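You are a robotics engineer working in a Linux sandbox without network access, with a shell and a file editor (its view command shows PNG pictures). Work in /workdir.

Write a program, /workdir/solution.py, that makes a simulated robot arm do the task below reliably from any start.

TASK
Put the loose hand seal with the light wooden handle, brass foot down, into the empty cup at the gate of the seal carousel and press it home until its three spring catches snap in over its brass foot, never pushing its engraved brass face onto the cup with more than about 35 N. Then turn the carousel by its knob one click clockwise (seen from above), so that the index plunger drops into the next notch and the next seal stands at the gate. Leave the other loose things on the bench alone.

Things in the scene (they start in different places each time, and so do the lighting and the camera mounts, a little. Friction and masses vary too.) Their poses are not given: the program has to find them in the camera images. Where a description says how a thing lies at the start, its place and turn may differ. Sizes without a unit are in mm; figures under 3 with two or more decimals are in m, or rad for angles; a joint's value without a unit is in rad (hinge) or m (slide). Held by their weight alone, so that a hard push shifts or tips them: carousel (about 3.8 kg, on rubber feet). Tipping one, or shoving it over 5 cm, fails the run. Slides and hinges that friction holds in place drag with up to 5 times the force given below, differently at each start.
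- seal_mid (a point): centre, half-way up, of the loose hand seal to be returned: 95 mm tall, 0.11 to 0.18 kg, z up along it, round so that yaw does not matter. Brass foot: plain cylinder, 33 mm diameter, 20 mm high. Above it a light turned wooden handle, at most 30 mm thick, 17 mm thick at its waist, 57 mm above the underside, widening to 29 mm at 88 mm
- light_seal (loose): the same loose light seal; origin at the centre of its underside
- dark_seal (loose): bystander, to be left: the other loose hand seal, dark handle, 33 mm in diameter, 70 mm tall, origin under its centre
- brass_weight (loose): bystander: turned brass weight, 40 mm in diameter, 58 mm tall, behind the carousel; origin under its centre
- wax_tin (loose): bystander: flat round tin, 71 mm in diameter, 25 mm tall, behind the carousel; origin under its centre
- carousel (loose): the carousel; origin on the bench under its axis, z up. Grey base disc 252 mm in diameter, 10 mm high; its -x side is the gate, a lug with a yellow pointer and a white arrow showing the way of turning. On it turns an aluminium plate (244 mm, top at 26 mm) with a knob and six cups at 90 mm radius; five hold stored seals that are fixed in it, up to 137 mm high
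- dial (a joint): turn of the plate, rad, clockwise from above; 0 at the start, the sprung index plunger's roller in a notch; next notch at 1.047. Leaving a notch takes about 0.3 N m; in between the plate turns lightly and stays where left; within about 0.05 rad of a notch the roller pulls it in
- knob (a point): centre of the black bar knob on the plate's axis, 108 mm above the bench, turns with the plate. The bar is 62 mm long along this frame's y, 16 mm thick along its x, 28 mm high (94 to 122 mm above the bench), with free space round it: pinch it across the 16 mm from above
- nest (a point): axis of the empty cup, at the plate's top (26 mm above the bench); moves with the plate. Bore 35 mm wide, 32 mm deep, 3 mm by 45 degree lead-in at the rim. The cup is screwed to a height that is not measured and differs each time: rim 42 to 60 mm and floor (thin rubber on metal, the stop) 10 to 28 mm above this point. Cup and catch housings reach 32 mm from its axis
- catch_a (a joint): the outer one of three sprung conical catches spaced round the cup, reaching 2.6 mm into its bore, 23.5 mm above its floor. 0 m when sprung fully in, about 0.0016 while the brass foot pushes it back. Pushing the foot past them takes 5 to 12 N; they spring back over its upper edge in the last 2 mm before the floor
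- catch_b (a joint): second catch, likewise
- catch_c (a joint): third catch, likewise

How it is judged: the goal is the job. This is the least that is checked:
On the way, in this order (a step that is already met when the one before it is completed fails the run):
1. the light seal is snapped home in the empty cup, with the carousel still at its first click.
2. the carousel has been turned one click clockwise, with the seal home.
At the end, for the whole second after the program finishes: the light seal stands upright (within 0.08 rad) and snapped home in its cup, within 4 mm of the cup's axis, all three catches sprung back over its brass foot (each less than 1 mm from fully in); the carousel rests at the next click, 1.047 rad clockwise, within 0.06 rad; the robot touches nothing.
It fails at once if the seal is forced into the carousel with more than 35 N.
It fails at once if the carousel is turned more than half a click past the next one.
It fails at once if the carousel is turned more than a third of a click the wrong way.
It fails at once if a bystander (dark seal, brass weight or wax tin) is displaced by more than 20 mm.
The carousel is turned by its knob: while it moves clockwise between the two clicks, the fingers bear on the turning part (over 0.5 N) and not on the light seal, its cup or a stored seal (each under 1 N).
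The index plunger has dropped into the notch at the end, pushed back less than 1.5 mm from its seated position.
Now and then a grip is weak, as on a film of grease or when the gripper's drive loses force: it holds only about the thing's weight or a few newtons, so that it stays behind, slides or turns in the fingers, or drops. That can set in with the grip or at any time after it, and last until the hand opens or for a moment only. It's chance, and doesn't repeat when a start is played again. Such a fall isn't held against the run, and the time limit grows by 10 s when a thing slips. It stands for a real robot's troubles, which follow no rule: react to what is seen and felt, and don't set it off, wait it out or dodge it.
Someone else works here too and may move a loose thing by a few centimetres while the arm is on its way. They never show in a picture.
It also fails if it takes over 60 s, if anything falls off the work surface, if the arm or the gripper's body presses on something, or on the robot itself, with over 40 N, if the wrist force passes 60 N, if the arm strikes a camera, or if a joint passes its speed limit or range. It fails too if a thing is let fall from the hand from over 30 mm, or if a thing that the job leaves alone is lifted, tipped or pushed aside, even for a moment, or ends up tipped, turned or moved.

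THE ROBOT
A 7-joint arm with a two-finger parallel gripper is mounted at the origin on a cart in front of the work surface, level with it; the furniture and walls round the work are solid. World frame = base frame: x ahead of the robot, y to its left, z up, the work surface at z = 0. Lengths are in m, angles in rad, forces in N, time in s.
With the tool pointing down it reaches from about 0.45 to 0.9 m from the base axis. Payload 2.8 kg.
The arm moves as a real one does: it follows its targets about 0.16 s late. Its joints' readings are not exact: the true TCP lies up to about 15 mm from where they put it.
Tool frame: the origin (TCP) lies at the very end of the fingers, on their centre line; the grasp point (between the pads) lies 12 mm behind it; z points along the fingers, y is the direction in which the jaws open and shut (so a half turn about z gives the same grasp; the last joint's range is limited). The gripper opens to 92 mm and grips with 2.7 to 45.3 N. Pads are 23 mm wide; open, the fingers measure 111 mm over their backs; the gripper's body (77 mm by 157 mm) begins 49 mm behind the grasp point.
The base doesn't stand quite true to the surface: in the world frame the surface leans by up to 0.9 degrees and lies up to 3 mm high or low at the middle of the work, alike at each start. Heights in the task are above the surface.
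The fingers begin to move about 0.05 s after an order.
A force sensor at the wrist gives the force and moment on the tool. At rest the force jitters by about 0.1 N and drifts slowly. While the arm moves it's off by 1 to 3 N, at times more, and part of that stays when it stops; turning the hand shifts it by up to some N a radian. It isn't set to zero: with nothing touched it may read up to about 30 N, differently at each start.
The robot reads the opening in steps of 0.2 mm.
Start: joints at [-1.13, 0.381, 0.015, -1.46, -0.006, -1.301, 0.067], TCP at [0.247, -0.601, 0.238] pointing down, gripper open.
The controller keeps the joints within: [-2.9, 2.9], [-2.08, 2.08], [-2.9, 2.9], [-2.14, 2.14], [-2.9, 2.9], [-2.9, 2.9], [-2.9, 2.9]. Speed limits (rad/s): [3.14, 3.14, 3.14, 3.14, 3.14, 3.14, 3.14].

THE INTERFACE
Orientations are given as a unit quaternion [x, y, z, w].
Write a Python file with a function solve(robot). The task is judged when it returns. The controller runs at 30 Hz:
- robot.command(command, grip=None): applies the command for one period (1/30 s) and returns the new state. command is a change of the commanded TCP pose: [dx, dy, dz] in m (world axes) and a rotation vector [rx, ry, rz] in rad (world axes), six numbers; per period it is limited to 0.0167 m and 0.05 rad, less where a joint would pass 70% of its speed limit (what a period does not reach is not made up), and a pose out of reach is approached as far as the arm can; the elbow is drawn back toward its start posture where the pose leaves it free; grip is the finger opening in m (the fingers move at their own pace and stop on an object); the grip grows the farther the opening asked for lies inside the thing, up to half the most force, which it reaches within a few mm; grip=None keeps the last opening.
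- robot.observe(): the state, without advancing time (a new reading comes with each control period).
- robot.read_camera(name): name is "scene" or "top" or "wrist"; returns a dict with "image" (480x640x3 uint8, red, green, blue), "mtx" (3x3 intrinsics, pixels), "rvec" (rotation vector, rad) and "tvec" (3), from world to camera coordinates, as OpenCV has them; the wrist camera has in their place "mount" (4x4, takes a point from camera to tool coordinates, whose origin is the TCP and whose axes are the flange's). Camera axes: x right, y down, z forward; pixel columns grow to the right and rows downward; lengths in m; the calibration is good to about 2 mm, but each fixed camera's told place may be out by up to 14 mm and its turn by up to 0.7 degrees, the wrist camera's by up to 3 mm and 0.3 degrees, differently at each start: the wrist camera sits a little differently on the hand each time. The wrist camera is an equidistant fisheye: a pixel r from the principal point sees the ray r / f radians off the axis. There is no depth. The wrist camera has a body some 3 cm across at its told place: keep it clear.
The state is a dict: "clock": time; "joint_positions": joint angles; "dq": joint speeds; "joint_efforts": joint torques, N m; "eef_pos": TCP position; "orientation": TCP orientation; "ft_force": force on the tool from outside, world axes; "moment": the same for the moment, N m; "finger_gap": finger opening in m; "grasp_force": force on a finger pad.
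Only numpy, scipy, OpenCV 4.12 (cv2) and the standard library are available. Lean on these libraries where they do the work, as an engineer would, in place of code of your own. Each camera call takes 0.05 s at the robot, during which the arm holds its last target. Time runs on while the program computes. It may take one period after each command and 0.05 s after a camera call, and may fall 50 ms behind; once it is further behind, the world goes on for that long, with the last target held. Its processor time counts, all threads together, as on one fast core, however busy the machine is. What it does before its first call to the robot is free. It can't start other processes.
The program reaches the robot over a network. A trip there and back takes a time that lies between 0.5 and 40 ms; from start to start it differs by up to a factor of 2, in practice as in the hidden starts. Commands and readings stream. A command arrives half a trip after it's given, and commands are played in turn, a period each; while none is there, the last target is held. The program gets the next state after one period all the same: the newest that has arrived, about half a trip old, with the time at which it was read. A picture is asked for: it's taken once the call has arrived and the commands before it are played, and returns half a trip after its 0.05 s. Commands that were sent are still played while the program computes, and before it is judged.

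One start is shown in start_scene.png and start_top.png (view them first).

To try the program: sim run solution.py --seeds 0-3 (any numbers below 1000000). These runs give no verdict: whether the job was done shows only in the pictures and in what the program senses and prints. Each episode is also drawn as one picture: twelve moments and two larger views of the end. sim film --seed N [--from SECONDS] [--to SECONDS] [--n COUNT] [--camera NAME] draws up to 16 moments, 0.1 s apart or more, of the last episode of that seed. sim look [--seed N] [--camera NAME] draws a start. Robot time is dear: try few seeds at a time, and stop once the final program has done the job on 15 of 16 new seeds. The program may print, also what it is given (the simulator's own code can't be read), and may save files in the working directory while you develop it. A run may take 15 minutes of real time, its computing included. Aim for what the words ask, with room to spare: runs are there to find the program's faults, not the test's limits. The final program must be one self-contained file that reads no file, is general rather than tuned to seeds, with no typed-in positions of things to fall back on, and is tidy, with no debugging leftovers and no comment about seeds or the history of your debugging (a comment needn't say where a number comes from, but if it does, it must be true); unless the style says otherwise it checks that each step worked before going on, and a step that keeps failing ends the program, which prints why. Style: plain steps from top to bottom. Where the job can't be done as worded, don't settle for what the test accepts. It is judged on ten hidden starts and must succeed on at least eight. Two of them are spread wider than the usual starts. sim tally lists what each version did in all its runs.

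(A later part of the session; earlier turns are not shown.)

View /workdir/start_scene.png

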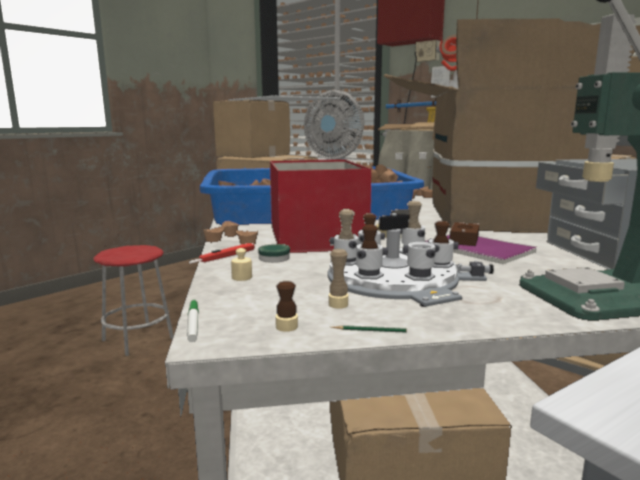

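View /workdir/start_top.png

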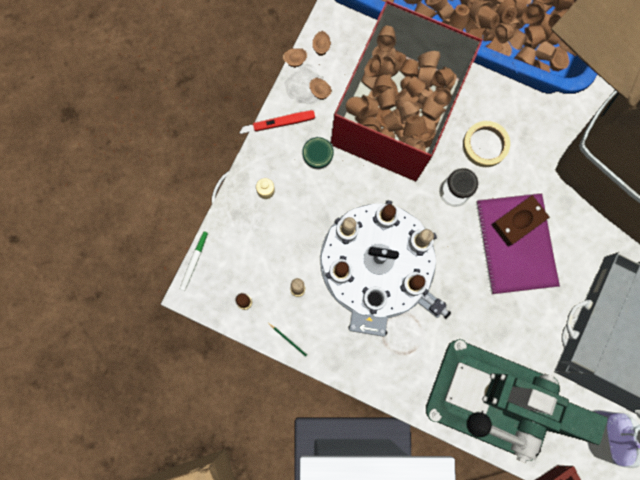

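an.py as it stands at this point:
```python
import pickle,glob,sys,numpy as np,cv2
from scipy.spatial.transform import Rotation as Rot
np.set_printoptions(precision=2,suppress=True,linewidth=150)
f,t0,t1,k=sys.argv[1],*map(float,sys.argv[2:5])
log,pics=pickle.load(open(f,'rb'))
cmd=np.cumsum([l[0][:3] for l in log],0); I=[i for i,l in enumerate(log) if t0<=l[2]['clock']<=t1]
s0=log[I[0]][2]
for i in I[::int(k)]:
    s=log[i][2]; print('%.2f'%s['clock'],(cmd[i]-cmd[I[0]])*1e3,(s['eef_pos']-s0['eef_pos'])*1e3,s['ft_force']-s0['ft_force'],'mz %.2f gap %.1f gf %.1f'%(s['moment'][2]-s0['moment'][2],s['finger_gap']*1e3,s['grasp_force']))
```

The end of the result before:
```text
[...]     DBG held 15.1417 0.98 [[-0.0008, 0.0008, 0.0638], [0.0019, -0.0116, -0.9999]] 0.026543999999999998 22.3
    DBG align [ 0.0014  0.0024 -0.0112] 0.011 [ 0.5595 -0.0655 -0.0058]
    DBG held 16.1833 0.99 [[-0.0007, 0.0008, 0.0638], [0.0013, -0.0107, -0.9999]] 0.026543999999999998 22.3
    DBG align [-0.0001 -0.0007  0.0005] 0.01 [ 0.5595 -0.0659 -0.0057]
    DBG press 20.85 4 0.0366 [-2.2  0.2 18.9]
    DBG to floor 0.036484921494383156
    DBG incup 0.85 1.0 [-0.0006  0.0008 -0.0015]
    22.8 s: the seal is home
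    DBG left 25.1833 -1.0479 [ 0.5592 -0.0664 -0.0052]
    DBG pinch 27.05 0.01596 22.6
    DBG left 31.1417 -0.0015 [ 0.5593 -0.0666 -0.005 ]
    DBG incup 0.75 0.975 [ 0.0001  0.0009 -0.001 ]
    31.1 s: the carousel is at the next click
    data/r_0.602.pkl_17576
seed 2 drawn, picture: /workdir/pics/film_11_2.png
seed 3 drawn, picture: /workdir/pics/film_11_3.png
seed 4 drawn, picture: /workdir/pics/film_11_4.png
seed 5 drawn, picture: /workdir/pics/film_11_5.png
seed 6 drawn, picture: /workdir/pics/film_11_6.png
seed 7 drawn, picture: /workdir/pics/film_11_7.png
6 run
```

```bash
cd /workdir; cat > tail.py <<'E'


_solve = solve
def solve(robot):
    import pickle, time, traceback, sys
    class Rec:
        g=None; n={}; active=False; done=False; k=0
        def observe(s): return robot.observe()
        def command(s,c,g=None):
            if g is not None: s.g=g
            out=g
            if FAULT and not s.done:
                fn,delay,gap,dur=FAULT
                f=sys._getframe(); names=[]
                while f: names.append(f.f_code.co_name); f=f.f_back
                if fn in names: s.n[fn]=s.n.get(fn,0)+1
                if not s.active and s.n.get(fn,0)>delay: s.active=True; print('INJECT',robot.observe()['clock'],robot.observe()['eef_pos'])
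                if s.active:
                    s.k+=1; out=gap
                    if s.k>dur or s.g>0.035: s.done=True; out=s.g
            st=robot.command(c,out); s.log.append((np.array(c),out,st)); return st
        def read_camera(s,n):
            c=robot.read_camera(n); s.pics.append((n,c,robot.observe())); return c
    r=Rec(); r.log=[]; r.pics=[]
    try: _solve(r)
    except BaseException: print(traceback.format_exc())
    name="data/r_%s_%.3f.pkl"%(TAG,r.pics[0][1]['tvec'][1]); print(name)
    pickle.dump((r.log,r.pics),open(name,"wb"))
E
cat > f.sh <<'E'
#!/bin/bash
# tag seed fault
(cat part1.py part2.py tail.py; echo "TAG='$1'; FAULT=$3"; echo "$4") > dev_$1.py; sim run dev_$1.py --seeds $2 2>&1 | cut -c1-230 > out_$1.txt
E
chmod +x f.sh
./f.sh a 8 "('carry_to_cup',75,0.031,8)"; ./f.sh b 9 "('press_down',45,0.0285,999)"; ./f.sh c 10 "('turn_knob',85,0.024,999)"; cat out_a.txt out_b.txt out_c.txt
```

```text
seed 8: stopped at 60.00 s: out of time (60.0 s, 1.19 s of it while the program computed)
  peaks (forces smoothed over 0.04 s; joint_speed as a share of its limit): {'wrist_N': 17.77, 'joint_speed': 0.7}; upsets: ['light_seal was moved 16 mm at 7.6 s']
  printed:
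    DBG survey 6.475 [ 0.0001  0.0012  0.0008 -0.0001] 0.03227277416152674 [ 0.5485  0.0347 -0.004 ] [ 0.0067 -0.0084  0.9999] 0.3229902966619155 [np.float64(0.08300000000000002), np.float64(0.08350000000000002)]
    DBG hover 8.8167 0.87 (array([ 0.4956,  0.3147, -0.0021]), array([ 0.012 ,  0.0112, -0.0013]))
    DBG hover 9.5833 0.94 (array([ 0.4955,  0.3146, -0.0019]), array([-0.0001, -0.0002,  0.0002]))
    DBG at grasp [0.0008 0.0007 0.0014] 0.96
    DBG pinch 12.5 0.026208 22.3
    DBG held 13.725 0.97 [[-0.0002, 0.0009, 0.064], [0.0016, -0.0154, -0.9999]] 0.026208 22.3
    INJECT 15.0583 [0.41421793 0.11577112 0.16060899]
    15.5 s: the seal slipped out of the fingers; looking for it again
    DBG search 18.2083 0.5586328 Seal(base=array([0.29889472, 0.14565782, 0.01400661]), axis=array([-0.8660254,  0.5      ,  0.       ]))
    DBG lying 20.6917 0.3821122 None
    20.7 s: the toppled seal is not where it was seen; looking for it again
    DBG search 23.7333 0.9804494 Seal(base=array([ 0.3504715 , -0.00805634,  0.01072334]), axis=array([ 0.14421512, -0.98954636,  0.        ]))
    DBG lying 27.2833 0.7297497 Seal(base=array([0.3480612 , 0.00626011, 0.01082552]), axis=array([ 0.10452846, -0.9945219 ,  0.        ]))
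    DBG lying 28.1083 0.70488584 Seal(base=array([0.34815847, 0.00513872, 0.01085401]), axis=array([ 0.10452846, -0.9945219 ,  0.        ]))
    DBG stood 34.0417 0.027552 7.64775653158722
    DBG search 38.5917 0.94725513 Seal(base=array([ 0.34708645,  0.03510282, -0.00427043]), axis=array([ 0.00552816, -0.00571654,  0.99996838]))
    DBG hover 40.075 0.94 (array([ 0.3489,  0.0356, -0.0031]), array([0.0018, 0.0005, 0.0012]))
    DBG at grasp [-0.0008  0.0027  0.    ] 0.97
    DBG pinch 43.525 0.026543999999999998 22.4
    DBG held 44.7167 0.98 [[0.0003, 0.0001, 0.064], [-0.0062, -0.006, -1.0]] 0.026543999999999998 22.4
    DBG held 46.9667 0.95 [[0.0001, 0.0001, 0.0645], [-0.0071, -0.0069, -1.0]] 0.026543999999999998 22.4
    DBG align [ 0.0006  0.0017 -0.0085] 0.009 [ 0.5496  0.0356 -0.0015]
    DBG held 47.6583 0.95 [[0.0001, 0.0001, 0.0645], [-0.0065, -0.0073, -1.0]] 0.026543999999999998 22.4
    DBG align [-0.0001 -0.     -0.0004] 0.007 [ 0.5495  0.0356 -0.0019]
    DBG press 52.4583 4 0.0391 [-2.9  0.4 18.7]
    DBG to floor 0.037382626022097035
    DBG incup 0.669026 1.0 [-0.0008  0.0002 -0.0003]
    54.6 s: the seal is home
    DBG left 57.4 -1.0476 [ 0.5489  0.0349 -0.0034]
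    DBG pinch 59.4333 0.01596 22.6
    Traceback (most recent call last):
      File "/workdir/dev_a.py", line 889, in solve
        try: _solve(r)
             ~~~~~~^^^
      File "/workdir/dev_a.py", line 859, in solve
        carousel, view = index_carousel(arm, carousel)
                         ~~~~~~~~~~~~~~^^^^^^^^^^^^^^^
      File "/workdir/dev_a.py", line 839, in index_carousel
        turn_knob(arm, carousel, left)
        ~~~~~~~~~^^^^^^^^^^^^^^^^^^^^^
      File "/workdir/dev_a.py", line 812, in turn_knob
        arm.step(arm.pos + give_way(arm.state["ft_force"] - rest), Rot.from_rotvec(u * u * (3 - 2 * u) * angle * up) * first)
        ~~~~~~~~^^^^^^^^^^^^^^^^^^^^^^^^^^^^^^^^^^^^^^^^^^^^^^^^^^^^^^^^^^^^^^^^^^^^^^^^^^^^^^^^^^^^^^^^^^^^^^^^^^^^^^^^^^^^^
      File "/workdir/dev_a.py", line 348, in step
        self.state = self.robot.command(np.r_[pos - self.pos, (rot * self.rot.inv()).as_rotvec()], grip)
                     ~~~~~~~~~~~~~~~~~~^^^^^^^^^^^^^^^^^^^^^^^^^^^^^^^^^^^^^^^^^^^^^^^^^^^^^^^^^^^^^^^^^
      File "/workdir/dev_a.py", line 885, in command
        st=robot.command(c,out); s.log.append((np.array(c),out,st)); return st
    Over: ended
    
    data/r_a_0.617.pkl
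seed 8 drawn, picture: /workdir/pics/film_12_8.png
1 run
seed 9: ran (42.45 s, 0.64 s of it while the program computed)
  peaks (forces smoothed over 0.04 s; joint_speed as a share of its limit): {'wrist_N': 19.17, 'joint_speed': 0.41}; upsets: ['light_seal was moved 22 mm at 8.2 s']
  printed:
    DBG survey 7.1083 [-0.0003 -0.0002  0.0017 -0.0035] 0.047984203322727126 [ 0.6058 -0.0101 -0.0041] [ 0.0072 -0.0115  0.9999] 0.3171684443972601 [np.float64(0.08075000000000002), np.float64(0.08025000000000002)]
    DBG hover 9.375 0.98 (array([ 0.6197,  0.2198, -0.0014]), array([-0.0162, -0.0133,  0.0015]))
    DBG hover 10.2167 0.91 (array([ 0.6195,  0.2198, -0.0024]), array([-0.0002,  0.    , -0.001 ]))
    DBG at grasp [0.0002 0.0003 0.0008] 0.96
    DBG pinch 12.0 0.025872 22.2
    DBG held 13.1917 0.96 [[0.0005, -0.0, 0.063], [0.0008, 0.0063, -1.0]] 0.025872 22.3
    DBG held 16.6 0.96 [[0.0005, -0.0001, 0.0629], [0.0008, 0.0064, -1.0]] 0.025872 22.3
    DBG align [-0.0013  0.001  -0.0136] 0.008 [ 0.6057 -0.0089 -0.0048]
    DBG held 17.5167 0.97 [[0.0005, -0.0001, 0.0628], [0.0013, 0.0059, -1.0]] 0.025872 22.3
    DBG align [ 0.0004 -0.0001  0.    ] 0.009 [ 0.6058 -0.009  -0.0048]
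    INJECT 19.0167 [ 0.52068447 -0.03881488  0.13118005]
    DBG press 21.85 0 0.0422 [-0.2  0.6  1.6]
    DBG to floor 0.036985714760027585
    DBG incup 0.67749274 1.0 [ 0.0003 -0.0004  0.0217]
    DBG press 30.0083 4 0.0311 [-3.   0.9 18.8]
    DBG to floor 0.02893694302323759
    DBG incup 0.82554543 1.0 [-0.0001 -0.0001 -0.0007]
    32.2 s: the seal is home
    DBG left 34.5833 -1.048 [ 0.6061 -0.0094 -0.0041]
    DBG pinch 36.9833 0.01596 22.6
    DBG left 41.1 -0.001 [ 0.6063 -0.0098 -0.0038]
    DBG incup 0.7245885 0.975 [-0.0006  0.0002 -0.0009]
    41.1 s: the carousel is at the next click
    data/r_b_0.625.pkl
seed 9 drawn, picture: /workdir/pics/film_13_9.png
1 run
seed 10: ran (37.88 s, 0.43 s of it while the program computed)
  peaks (forces smoothed over 0.04 s; joint_speed as a share of its limit): {'wrist_N': 17.04, 'joint_speed': 0.41}
  printed:
    DBG survey 6.8 [ 0.0007  0.0026 -0.0014  0.0004] 0.033322785898477036 [ 0.5963 -0.     -0.0067] [ 0.0063 -0.0112  0.9999] -0.18452432519584597 [np.float64(0.07700000000000001), np.float64(0.07675000000000001)]
    DBG hover 9.1833 0.96 (array([ 0.538 ,  0.2449, -0.0046]), array([ 0.0035, -0.0023, -0.0005]))
    DBG at grasp [0.0004 0.0003 0.0009] 0.96
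    DBG pinch 11.6083 0.026208 22.5
    DBG held 12.925 0.95 [[0.0001, 0.0004, 0.0632], [0.0011, 0.0, -1.0]] 0.026208 22.5
    DBG held 15.6333 0.96 [[0.0003, 0.0004, 0.0631], [-0.0005, -0.0003, -1.0]] 0.026208 22.5
    DBG align [-0.0015  0.0011 -0.0128] 0.003 [ 5.963e-01  5.000e-04 -6.800e-03]
    DBG held 16.4917 0.96 [[0.0002, 0.0004, 0.0632], [-0.0002, 0.0, -1.0]] 0.026208 22.5
    DBG align [ 0.0014 -0.      0.0007] 0.002 [ 0.5965  0.0008 -0.0067]
    DBG held 17.3 0.97 [[0.0003, 0.0004, 0.0631], [0.0003, -0.0007, -1.0]] 0.026208 22.5
    DBG align [0.0004 0.0002 0.0007] 0.002 [ 0.5966  0.0006 -0.0066]
    DBG press 22.1583 4 0.0365 [-2.4 -0.1 18.4]
    DBG to floor 0.03630972765792692
    DBG incup 0.85 1.0 [-0.001  -0.0003 -0.0008]
    24.2 s: the seal is home
    DBG left 26.6667 -1.0477 [ 5.965e-01  4.000e-04 -6.400e-03]
    DBG pinch 28.5333 0.01596 22.6
    INJECT 29.5 [ 0.59748288 -0.0006022   0.09718712]
    29.6 s: the knob twists the fingers apart; taking it again
    DBG left 31.1833 -0.6942 [ 5.965e-01  1.000e-04 -6.300e-03]
    DBG pinch 33.05 0.01596 22.6
    DBG left 36.5333 -0.0005 [ 5.965e-01  1.000e-04 -6.100e-03]
    DBG incup 0.75 0.975 [-0.0012  0.0008 -0.001 ]
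    36.5 s: the carousel is at the next click
    data/r_c_0.605.pkl
seed 10 drawn, picture: /workdir/pics/film_14_10.png
1 run
```

```bash
cd /workdir; wc -l part1.py part2.py; sim film --seed 8 --from 14.8 --to 21 --n 16 --camera scene; sim film --seed 8 --from 27 --to 36 --n 16 --camera scene; python3 an.py data/r_a* 27.5 35 4
```

```text
  320 part1.py
  544 part2.py
  864 total
picture: /workdir/pics/part_0_8.png
picture: /workdir/pics/part_1_8.png
27.52 [0. 0. 0.] [0. 0. 0.] [0. 0. 0.] mz 0.00 gap 46.0 gf 0.0
27.65 [-0.73  1.74  0.04] [-2.51  8.05  0.36] [-1.31  0.15 -0.1 ] mz -0.01 gap 46.0 gf 0.0
27.78 [-0.73  1.74  0.04] [-5.02 11.23  0.  ] [-0.56  0.18 -0.32] mz 0.01 gap 46.0 gf 0.0
27.92 [-0.73  1.74  0.04] [-5.38 11.68 -0.45] [-0.79 -0.12 -0.04] mz -0.01 gap 46.0 gf 0.0
28.05 [-0.73  1.74  0.04] [-5.54 11.83 -0.71] [-0.52  0.43 -0.05] mz 0.00 gap 46.0 gf 0.0
28.24 [-0.74  1.74 -2.22] [-5.54 11.89 -0.95] [-0.76 -0.14 -0.18] mz 0.01 gap 46.0 gf 0.0
28.38 [-0.78  1.74 -8.53] [-5.45 11.67 -3.02] [-0.96  0.03 -0.08] mz 0.02 gap 46.0 gf 0.0
28.51 [ -0.84   1.74 -18.15] [-5.51 11.9  -9.13] [-0.19  0.47 -1.03] mz 0.01 gap 46.0 gf 0.0
28.64 [ -0.92   1.74 -30.38] [ -5.45  12.32 -18.59] [-0.86  0.06  0.1 ] mz 0.01 gap 46.0 gf 0.0
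28.77 [ -1.01   1.73 -44.49] [ -5.17  13.42 -30.8 ] [-1.34 -0.07 -0.04] mz 0.01 gap 46.0 gf 0.0
28.91 [ -1.1    1.73 -59.78] [ -5.36  13.58 -44.97] [ 0.34  0.07 -0.35] mz 0.00 gap 46.0 gf 0.0
29.04 [ -1.21   1.73 -75.51] [ -5.5   13.41 -60.31] [ 0.64 -0.34 -0.05] mz 0.01 gap 46.0 gf 0.0
29.18 [ -1.31   1.73 -90.97] [ -5.56  12.88 -76.04] [-0.39  1.16 -0.39] mz 0.01 gap 46.0 gf 0.0
29.31 [  -1.4     1.8  -105.44] [ -6.25  12.67 -91.59] [-0.35  0.81 -0.47] mz -0.00 gap 46.0 gf 0.0
29.44 [  -1.49    1.91 -118.21] [  -7.07   12.49 -106.21] [-1.16 -0.02  0.13] mz 0.02 gap 46.0 gf 0.0
29.57 [  -1.56    2.03 -128.55] [  -8.2    12.34 -118.87] [-0.44  0.71 -0.59] mz 0.00 gap 46.0 gf 0.0
29.71 [  -1.61    2.11 -135.75] [  -8.93   10.52 -129.4 ] [-0.95  0.73  0.19] mz 0.00 gap 46.0 gf 0.0
29.84 [  -1.63    2.15 -139.09] [  -6.38    9.37 -135.83] [-0.89 -0.52 -0.85] mz 0.01 gap 46.0 gf 0.0
29.98 [  -1.63    2.15 -139.23] [  -5.74   11.02 -139.41] [-0.87 -0.07 -0.19] mz 0.00 gap 46.0 gf 0.0
30.11 [  -1.63    2.15 -139.23] [  -5.54   10.57 -139.38] [-0.66  0.19 -0.01] mz 0.01 gap 46.0 gf 0.0
30.24 [  -1.63    2.15 -139.23] [  -5.12   10.28 -138.65] [-0.62 -0.24 -0.22] mz -0.00 gap 46.0 gf 0.0
30.38 [  -1.63    2.15 -139.23] [  -4.91   11.39 -138.34] [-0.85  0.04 -0.16] mz -0.00 gap 46.0 gf 0.0
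30.51 [  -1.63    2.15 -139.23] [  -5.05   12.29 -138.25] [-0.61  0.05 -0.36] mz -0.00 gap 46.0 gf 0.0
30.64 [  -1.63    2.15 -139.23] [  -4.88   11.65 -138.22] [-0.27 -0.01 -0.19] mz 0.00 gap 46.0 gf 0.0
30.77 [  -1.63    2.15 -139.23] [  -4.85   11.68 -138.23] [ 0.07 -0.18 -0.69] mz 0.00 gap 40.5 gf 0.0
30.91 [  -1.63    2.15 -139.23] [  -4.84   11.66 -138.22] [-0.27  0.15 -0.26] mz -0.00 gap 33.4 gf 0.1
31.04 [  -1.63    2.15 -139.23] [  -4.86   11.62 -138.23] [-0.07  0.22 -0.24] mz -0.00 gap 33.1 gf 0.1
31.18 [  -1.63    2.15 -139.23] [  -4.9    11.5  -138.23] [-0.26  0.14 -0.4 ] mz -0.00 gap 32.6 gf 0.1
31.31 [  -1.63    2.15 -139.23] [  -4.94   11.41 -138.24] [-0.38 -0.01 -0.47] mz -0.00 gap 31.9 gf 0.1
31.44 [  -1.63    2.15 -139.23] [  -4.96   11.34 -138.25] [-0.37  0.03 -0.35] mz 0.01 gap 31.1 gf 0.1
31.57 [  -1.63    2.15 -139.23] [  -4.96   11.29 -138.25] [-0.24  0.01 -0.45] mz -0.00 gap 30.2 gf 0.1
31.71 [  -1.63    2.15 -139.23] [  -4.94   11.24 -138.18] [-0.27  0.32 -0.06] mz 0.00 gap 29.4 gf 0.1
31.84 [  -1.63    2.15 -139.23] [  -4.92   11.21 -138.14] [-0.18 -0.02 -0.22] mz -0.01 gap 28.7 gf 0.1
31.98 [  -1.63    2.15 -139.23] [  -4.92   11.19 -138.12] [-0.21 -0.   -0.39] mz -0.01 gap 27.9 gf 3.4
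32.11 [  -1.67    2.64 -137.03] [  -4.9    11.17 -138.09] [-0.31 -0.06 -0.85] mz 0.00 gap 27.6 gf 7.5
32.24 [  -1.81    4.29 -130.99] [  -5.8    11.18 -135.91] [ 0.32 -0.24 -0.69] mz -0.02 gap 27.6 gf 7.7
32.38 [  -2.09    7.47 -122.09] [  -6.69   12.28 -130.97] [-0.46 -0.17 -0.69] mz 0.01 gap 27.6 gf 7.7
32.51 [  -2.6    12.92 -111.25] [  -6.81   14.95 -122.13] [-1.36  0.58 -2.38] mz 0.01 gap 27.6 gf 7.7
32.64 [ -3.38  20.93 -99.78] [  -6.69   20.83 -111.21] [-0.91  0.46 -1.36] mz 0.01 gap 27.6 gf 7.7
32.77 [ -4.43  31.52 -88.88] [ -7.    29.46 -99.7 ] [ 0.59 -2.11 -0.73] mz 0.00 gap 27.6 gf 7.7
32.91 [ -5.71  44.24 -79.66] [ -7.81  40.35 -88.82] [-0.34 -0.82 -0.88] mz 0.01 gap 27.6 gf 7.7
33.04 [ -7.13  58.19 -72.83] [ -8.95  53.13 -79.44] [ 0.17 -0.33  0.3 ] mz 0.01 gap 27.6 gf 7.7
33.17 [ -8.59  72.26 -68.6 ] [ -9.94  67.14 -72.34] [-0.62 -0.11 -0.61] mz -0.00 gap 27.6 gf 7.7
33.31 [ -9.94  85.24 -67.01] [-10.62  81.54 -67.65] [-0.62 -0.04  0.21] mz 0.01 gap 27.6 gf 7.7
33.44 [-11.08  96.06 -66.92] [-11.8   95.6  -65.22] [-1.55  0.55  2.34] mz 0.01 gap 27.6 gf 7.7
33.58 [-11.91 103.92 -67.76] [-13.3  104.85 -63.88] [-0.17 -0.83  9.23] mz -0.01 gap 27.6 gf 7.6
33.71 [-12.36 108.18 -68.51] [-14.6  111.86 -63.38] [-0.9  -1.21 10.51] mz -0.01 gap 27.6 gf 7.6
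33.84 [-12.42 108.75 -68.62] [-14.89 116.82 -63.43] [-0.24 -0.23 11.97] mz 0.00 gap 27.6 gf 7.6
33.98 [-12.42 108.75 -68.62] [-14.96 118.15 -63.46] [-0.23 -0.25 12.46] mz -0.00 gap 27.6 gf 7.6
34.11 [-12.42 108.75 -68.62] [-14.78 118.66 -63.95] [-1.04 -3.95 -0.12] mz -0.00 gap 28.6 gf 0.0
34.24 [-12.42 108.75 -68.62] [-15.72 120.28 -65.47] [-0.82 -0.01 -0.23] mz -0.00 gap 55.4 gf 0.0
34.38 [-12.42 108.75 -68.62] [-15.06 118.72 -66.48] [-0.76  0.21 -0.2 ] mz 0.00 gap 69.0 gf 0.0
34.51 [-12.42 108.75 -68.62] [-15.24 118.54 -67.06] [-0.67  0.51  0.33] mz 0.01 gap 69.9 gf 0.0
34.64 [-12.42 108.75 -68.01] [-15.32 118.18 -67.33] [-0.48  0.43 -0.16] mz 0.00 gap 70.1 gf 0.0
34.77 [-12.42 108.75 -54.99] [-16.   117.24 -66.54] [-0.81  0.27  0.5 ] mz 0.00 gap 78.8 gf 0.0
34.91 [-12.42 108.75 -30.14] [-16.78 117.01 -55.51] [-1.19 -0.23 -1.93] mz -0.00 gap 80.0 gf 0.0
```

View /workdir/pics/part_0_8.png

View /workdir/pics/part_1_8.png

```bash
cd /workdir; python3 -c "
import cv2,numpy as np,pickle,glob
log,pics=pickle.load(open(glob.glob('data/r_a*')[0],'rb'))
P=[(c,s) for n,c,s in pics if 17<s['clock']<41]
for c,s in P: print(s['clock'],s['eef_pos'].round(3),s['joint_positions'].round(2))
I=[c['image'][...,::-1] for c,s in P][:6]
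cv2.imwrite('m.png',np.vstack([np.hstack(I[:3]),np.hstack(I[3:])]))
print(min(l[2]['joint_positions'][3] for l in log))"; grep -n "^def \|^class " part2.py
```

View /workdir/m.png

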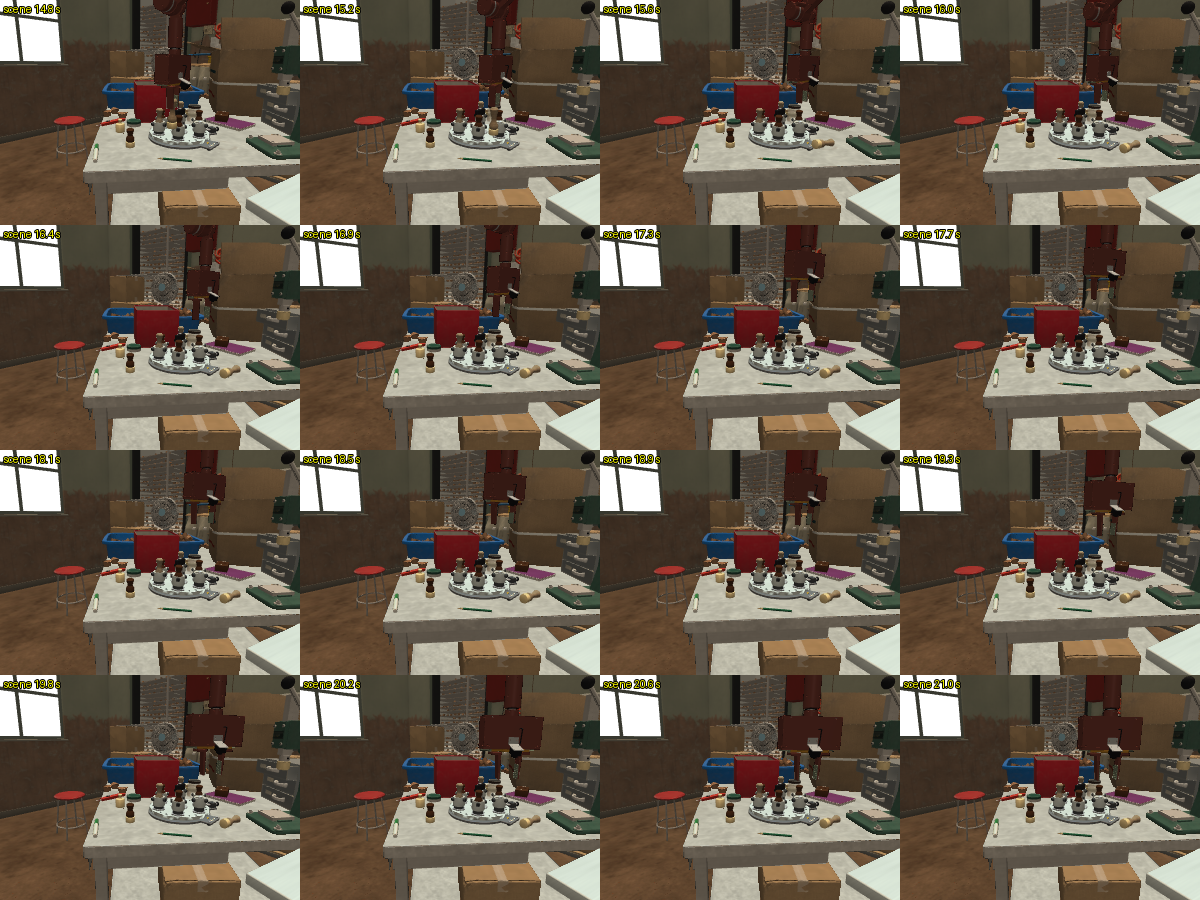

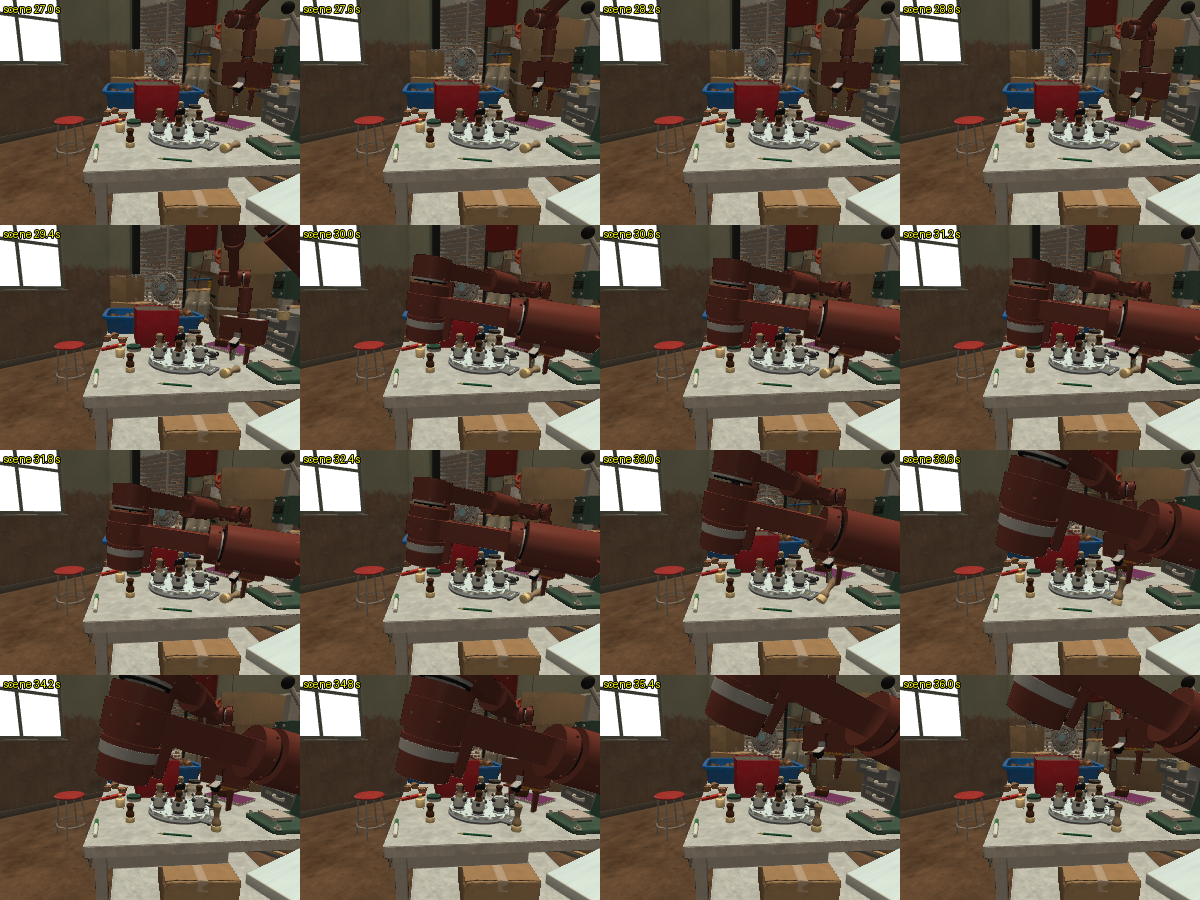

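```text
18.2083 [0.451 0.021 0.261] [ 0.36  0.01 -0.22 -1.86  0.01 -1.28  0.08]
20.6917 [0.298 0.152 0.193] [ 1.72 -0.29 -0.89 -2.14 -0.23 -1.21  1.31]
23.7333 [0.374 0.191 0.26 ] [ 1.47  0.02 -0.87 -1.86  0.03 -1.27  0.13]
27.2833 [ 0.364 -0.096  0.141] [ 0.89  0.13 -1.04 -2.09  0.15 -1.    1.21]
28.1083 [ 0.358 -0.083  0.141] [ 0.99  0.1  -1.07 -2.11  0.11 -1.    1.33]
38.5917 [0.419 0.029 0.26 ] [ 1.4   0.32 -1.38 -1.81  0.34 -1.29 -0.14]
40.075 [0.348 0.034 0.126] [ 1.5   0.35 -1.37 -2.13  0.43 -0.99 -0.2 ]
-2.1357330306967452
5:class Arm:
115:def pointing_down(yaw, up=Z):
120:def bearing(point):
124:def easy_yaw(yaw, point):
129:def give_way(force):
134:def press_down(arm, up, travel, limit=PRESS_FORCE):
152:def find_things(arm):
165:def swing_to(arm, goal):
173:def survey(arm):
199:def clearance(yaw, place, posts, half_x, half_y):
205:def grasp_yaw(view, carousel, place):
221:def standing_seal(view, carousel, near, reach):
228:def seal_in_cup(view, carousel, rim):
239:def seal_on_carousel(view, carousel, rim):
253:def lying_seal(view, carousel, near, reach):
266:def held_seal(arm, view):
282:def pick_up(arm, carousel, seal, view):
313:def way_round(carousel, start, goal):
328:def carry_to_cup(arm, carousel, rim):
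344:def insert(arm, carousel, rim):
370:def push_home(arm, carousel, rim, seal):
384:def stand_up(arm, carousel, seal):
411:def let_go(arm, carousel, place):
425:def search(arm, carousel, rim):
442:def check_cup(arm, carousel, rim):
452:def return_seal(arm, carousel, rim, seal, view):
483:def turn_knob(arm, carousel, angle):
497:def knob_grasp(carousel):
502:def index_carousel(arm, carousel):
527:def solve(robot):
```

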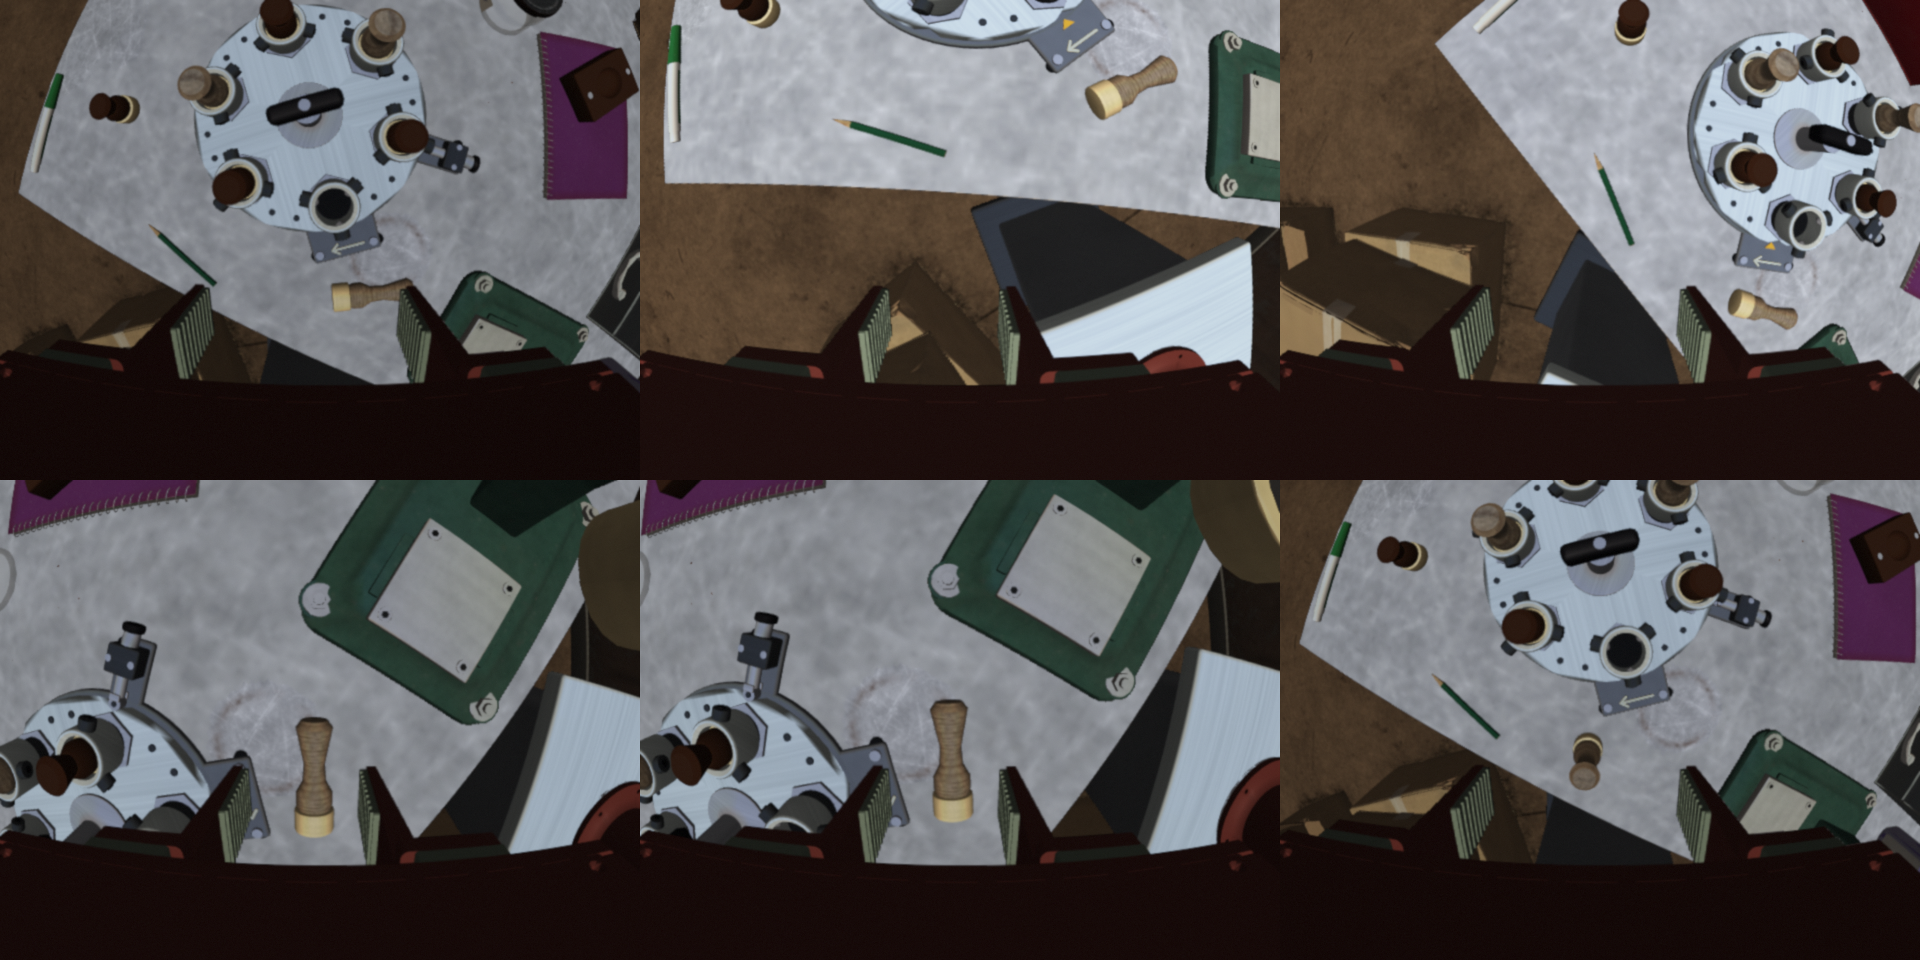

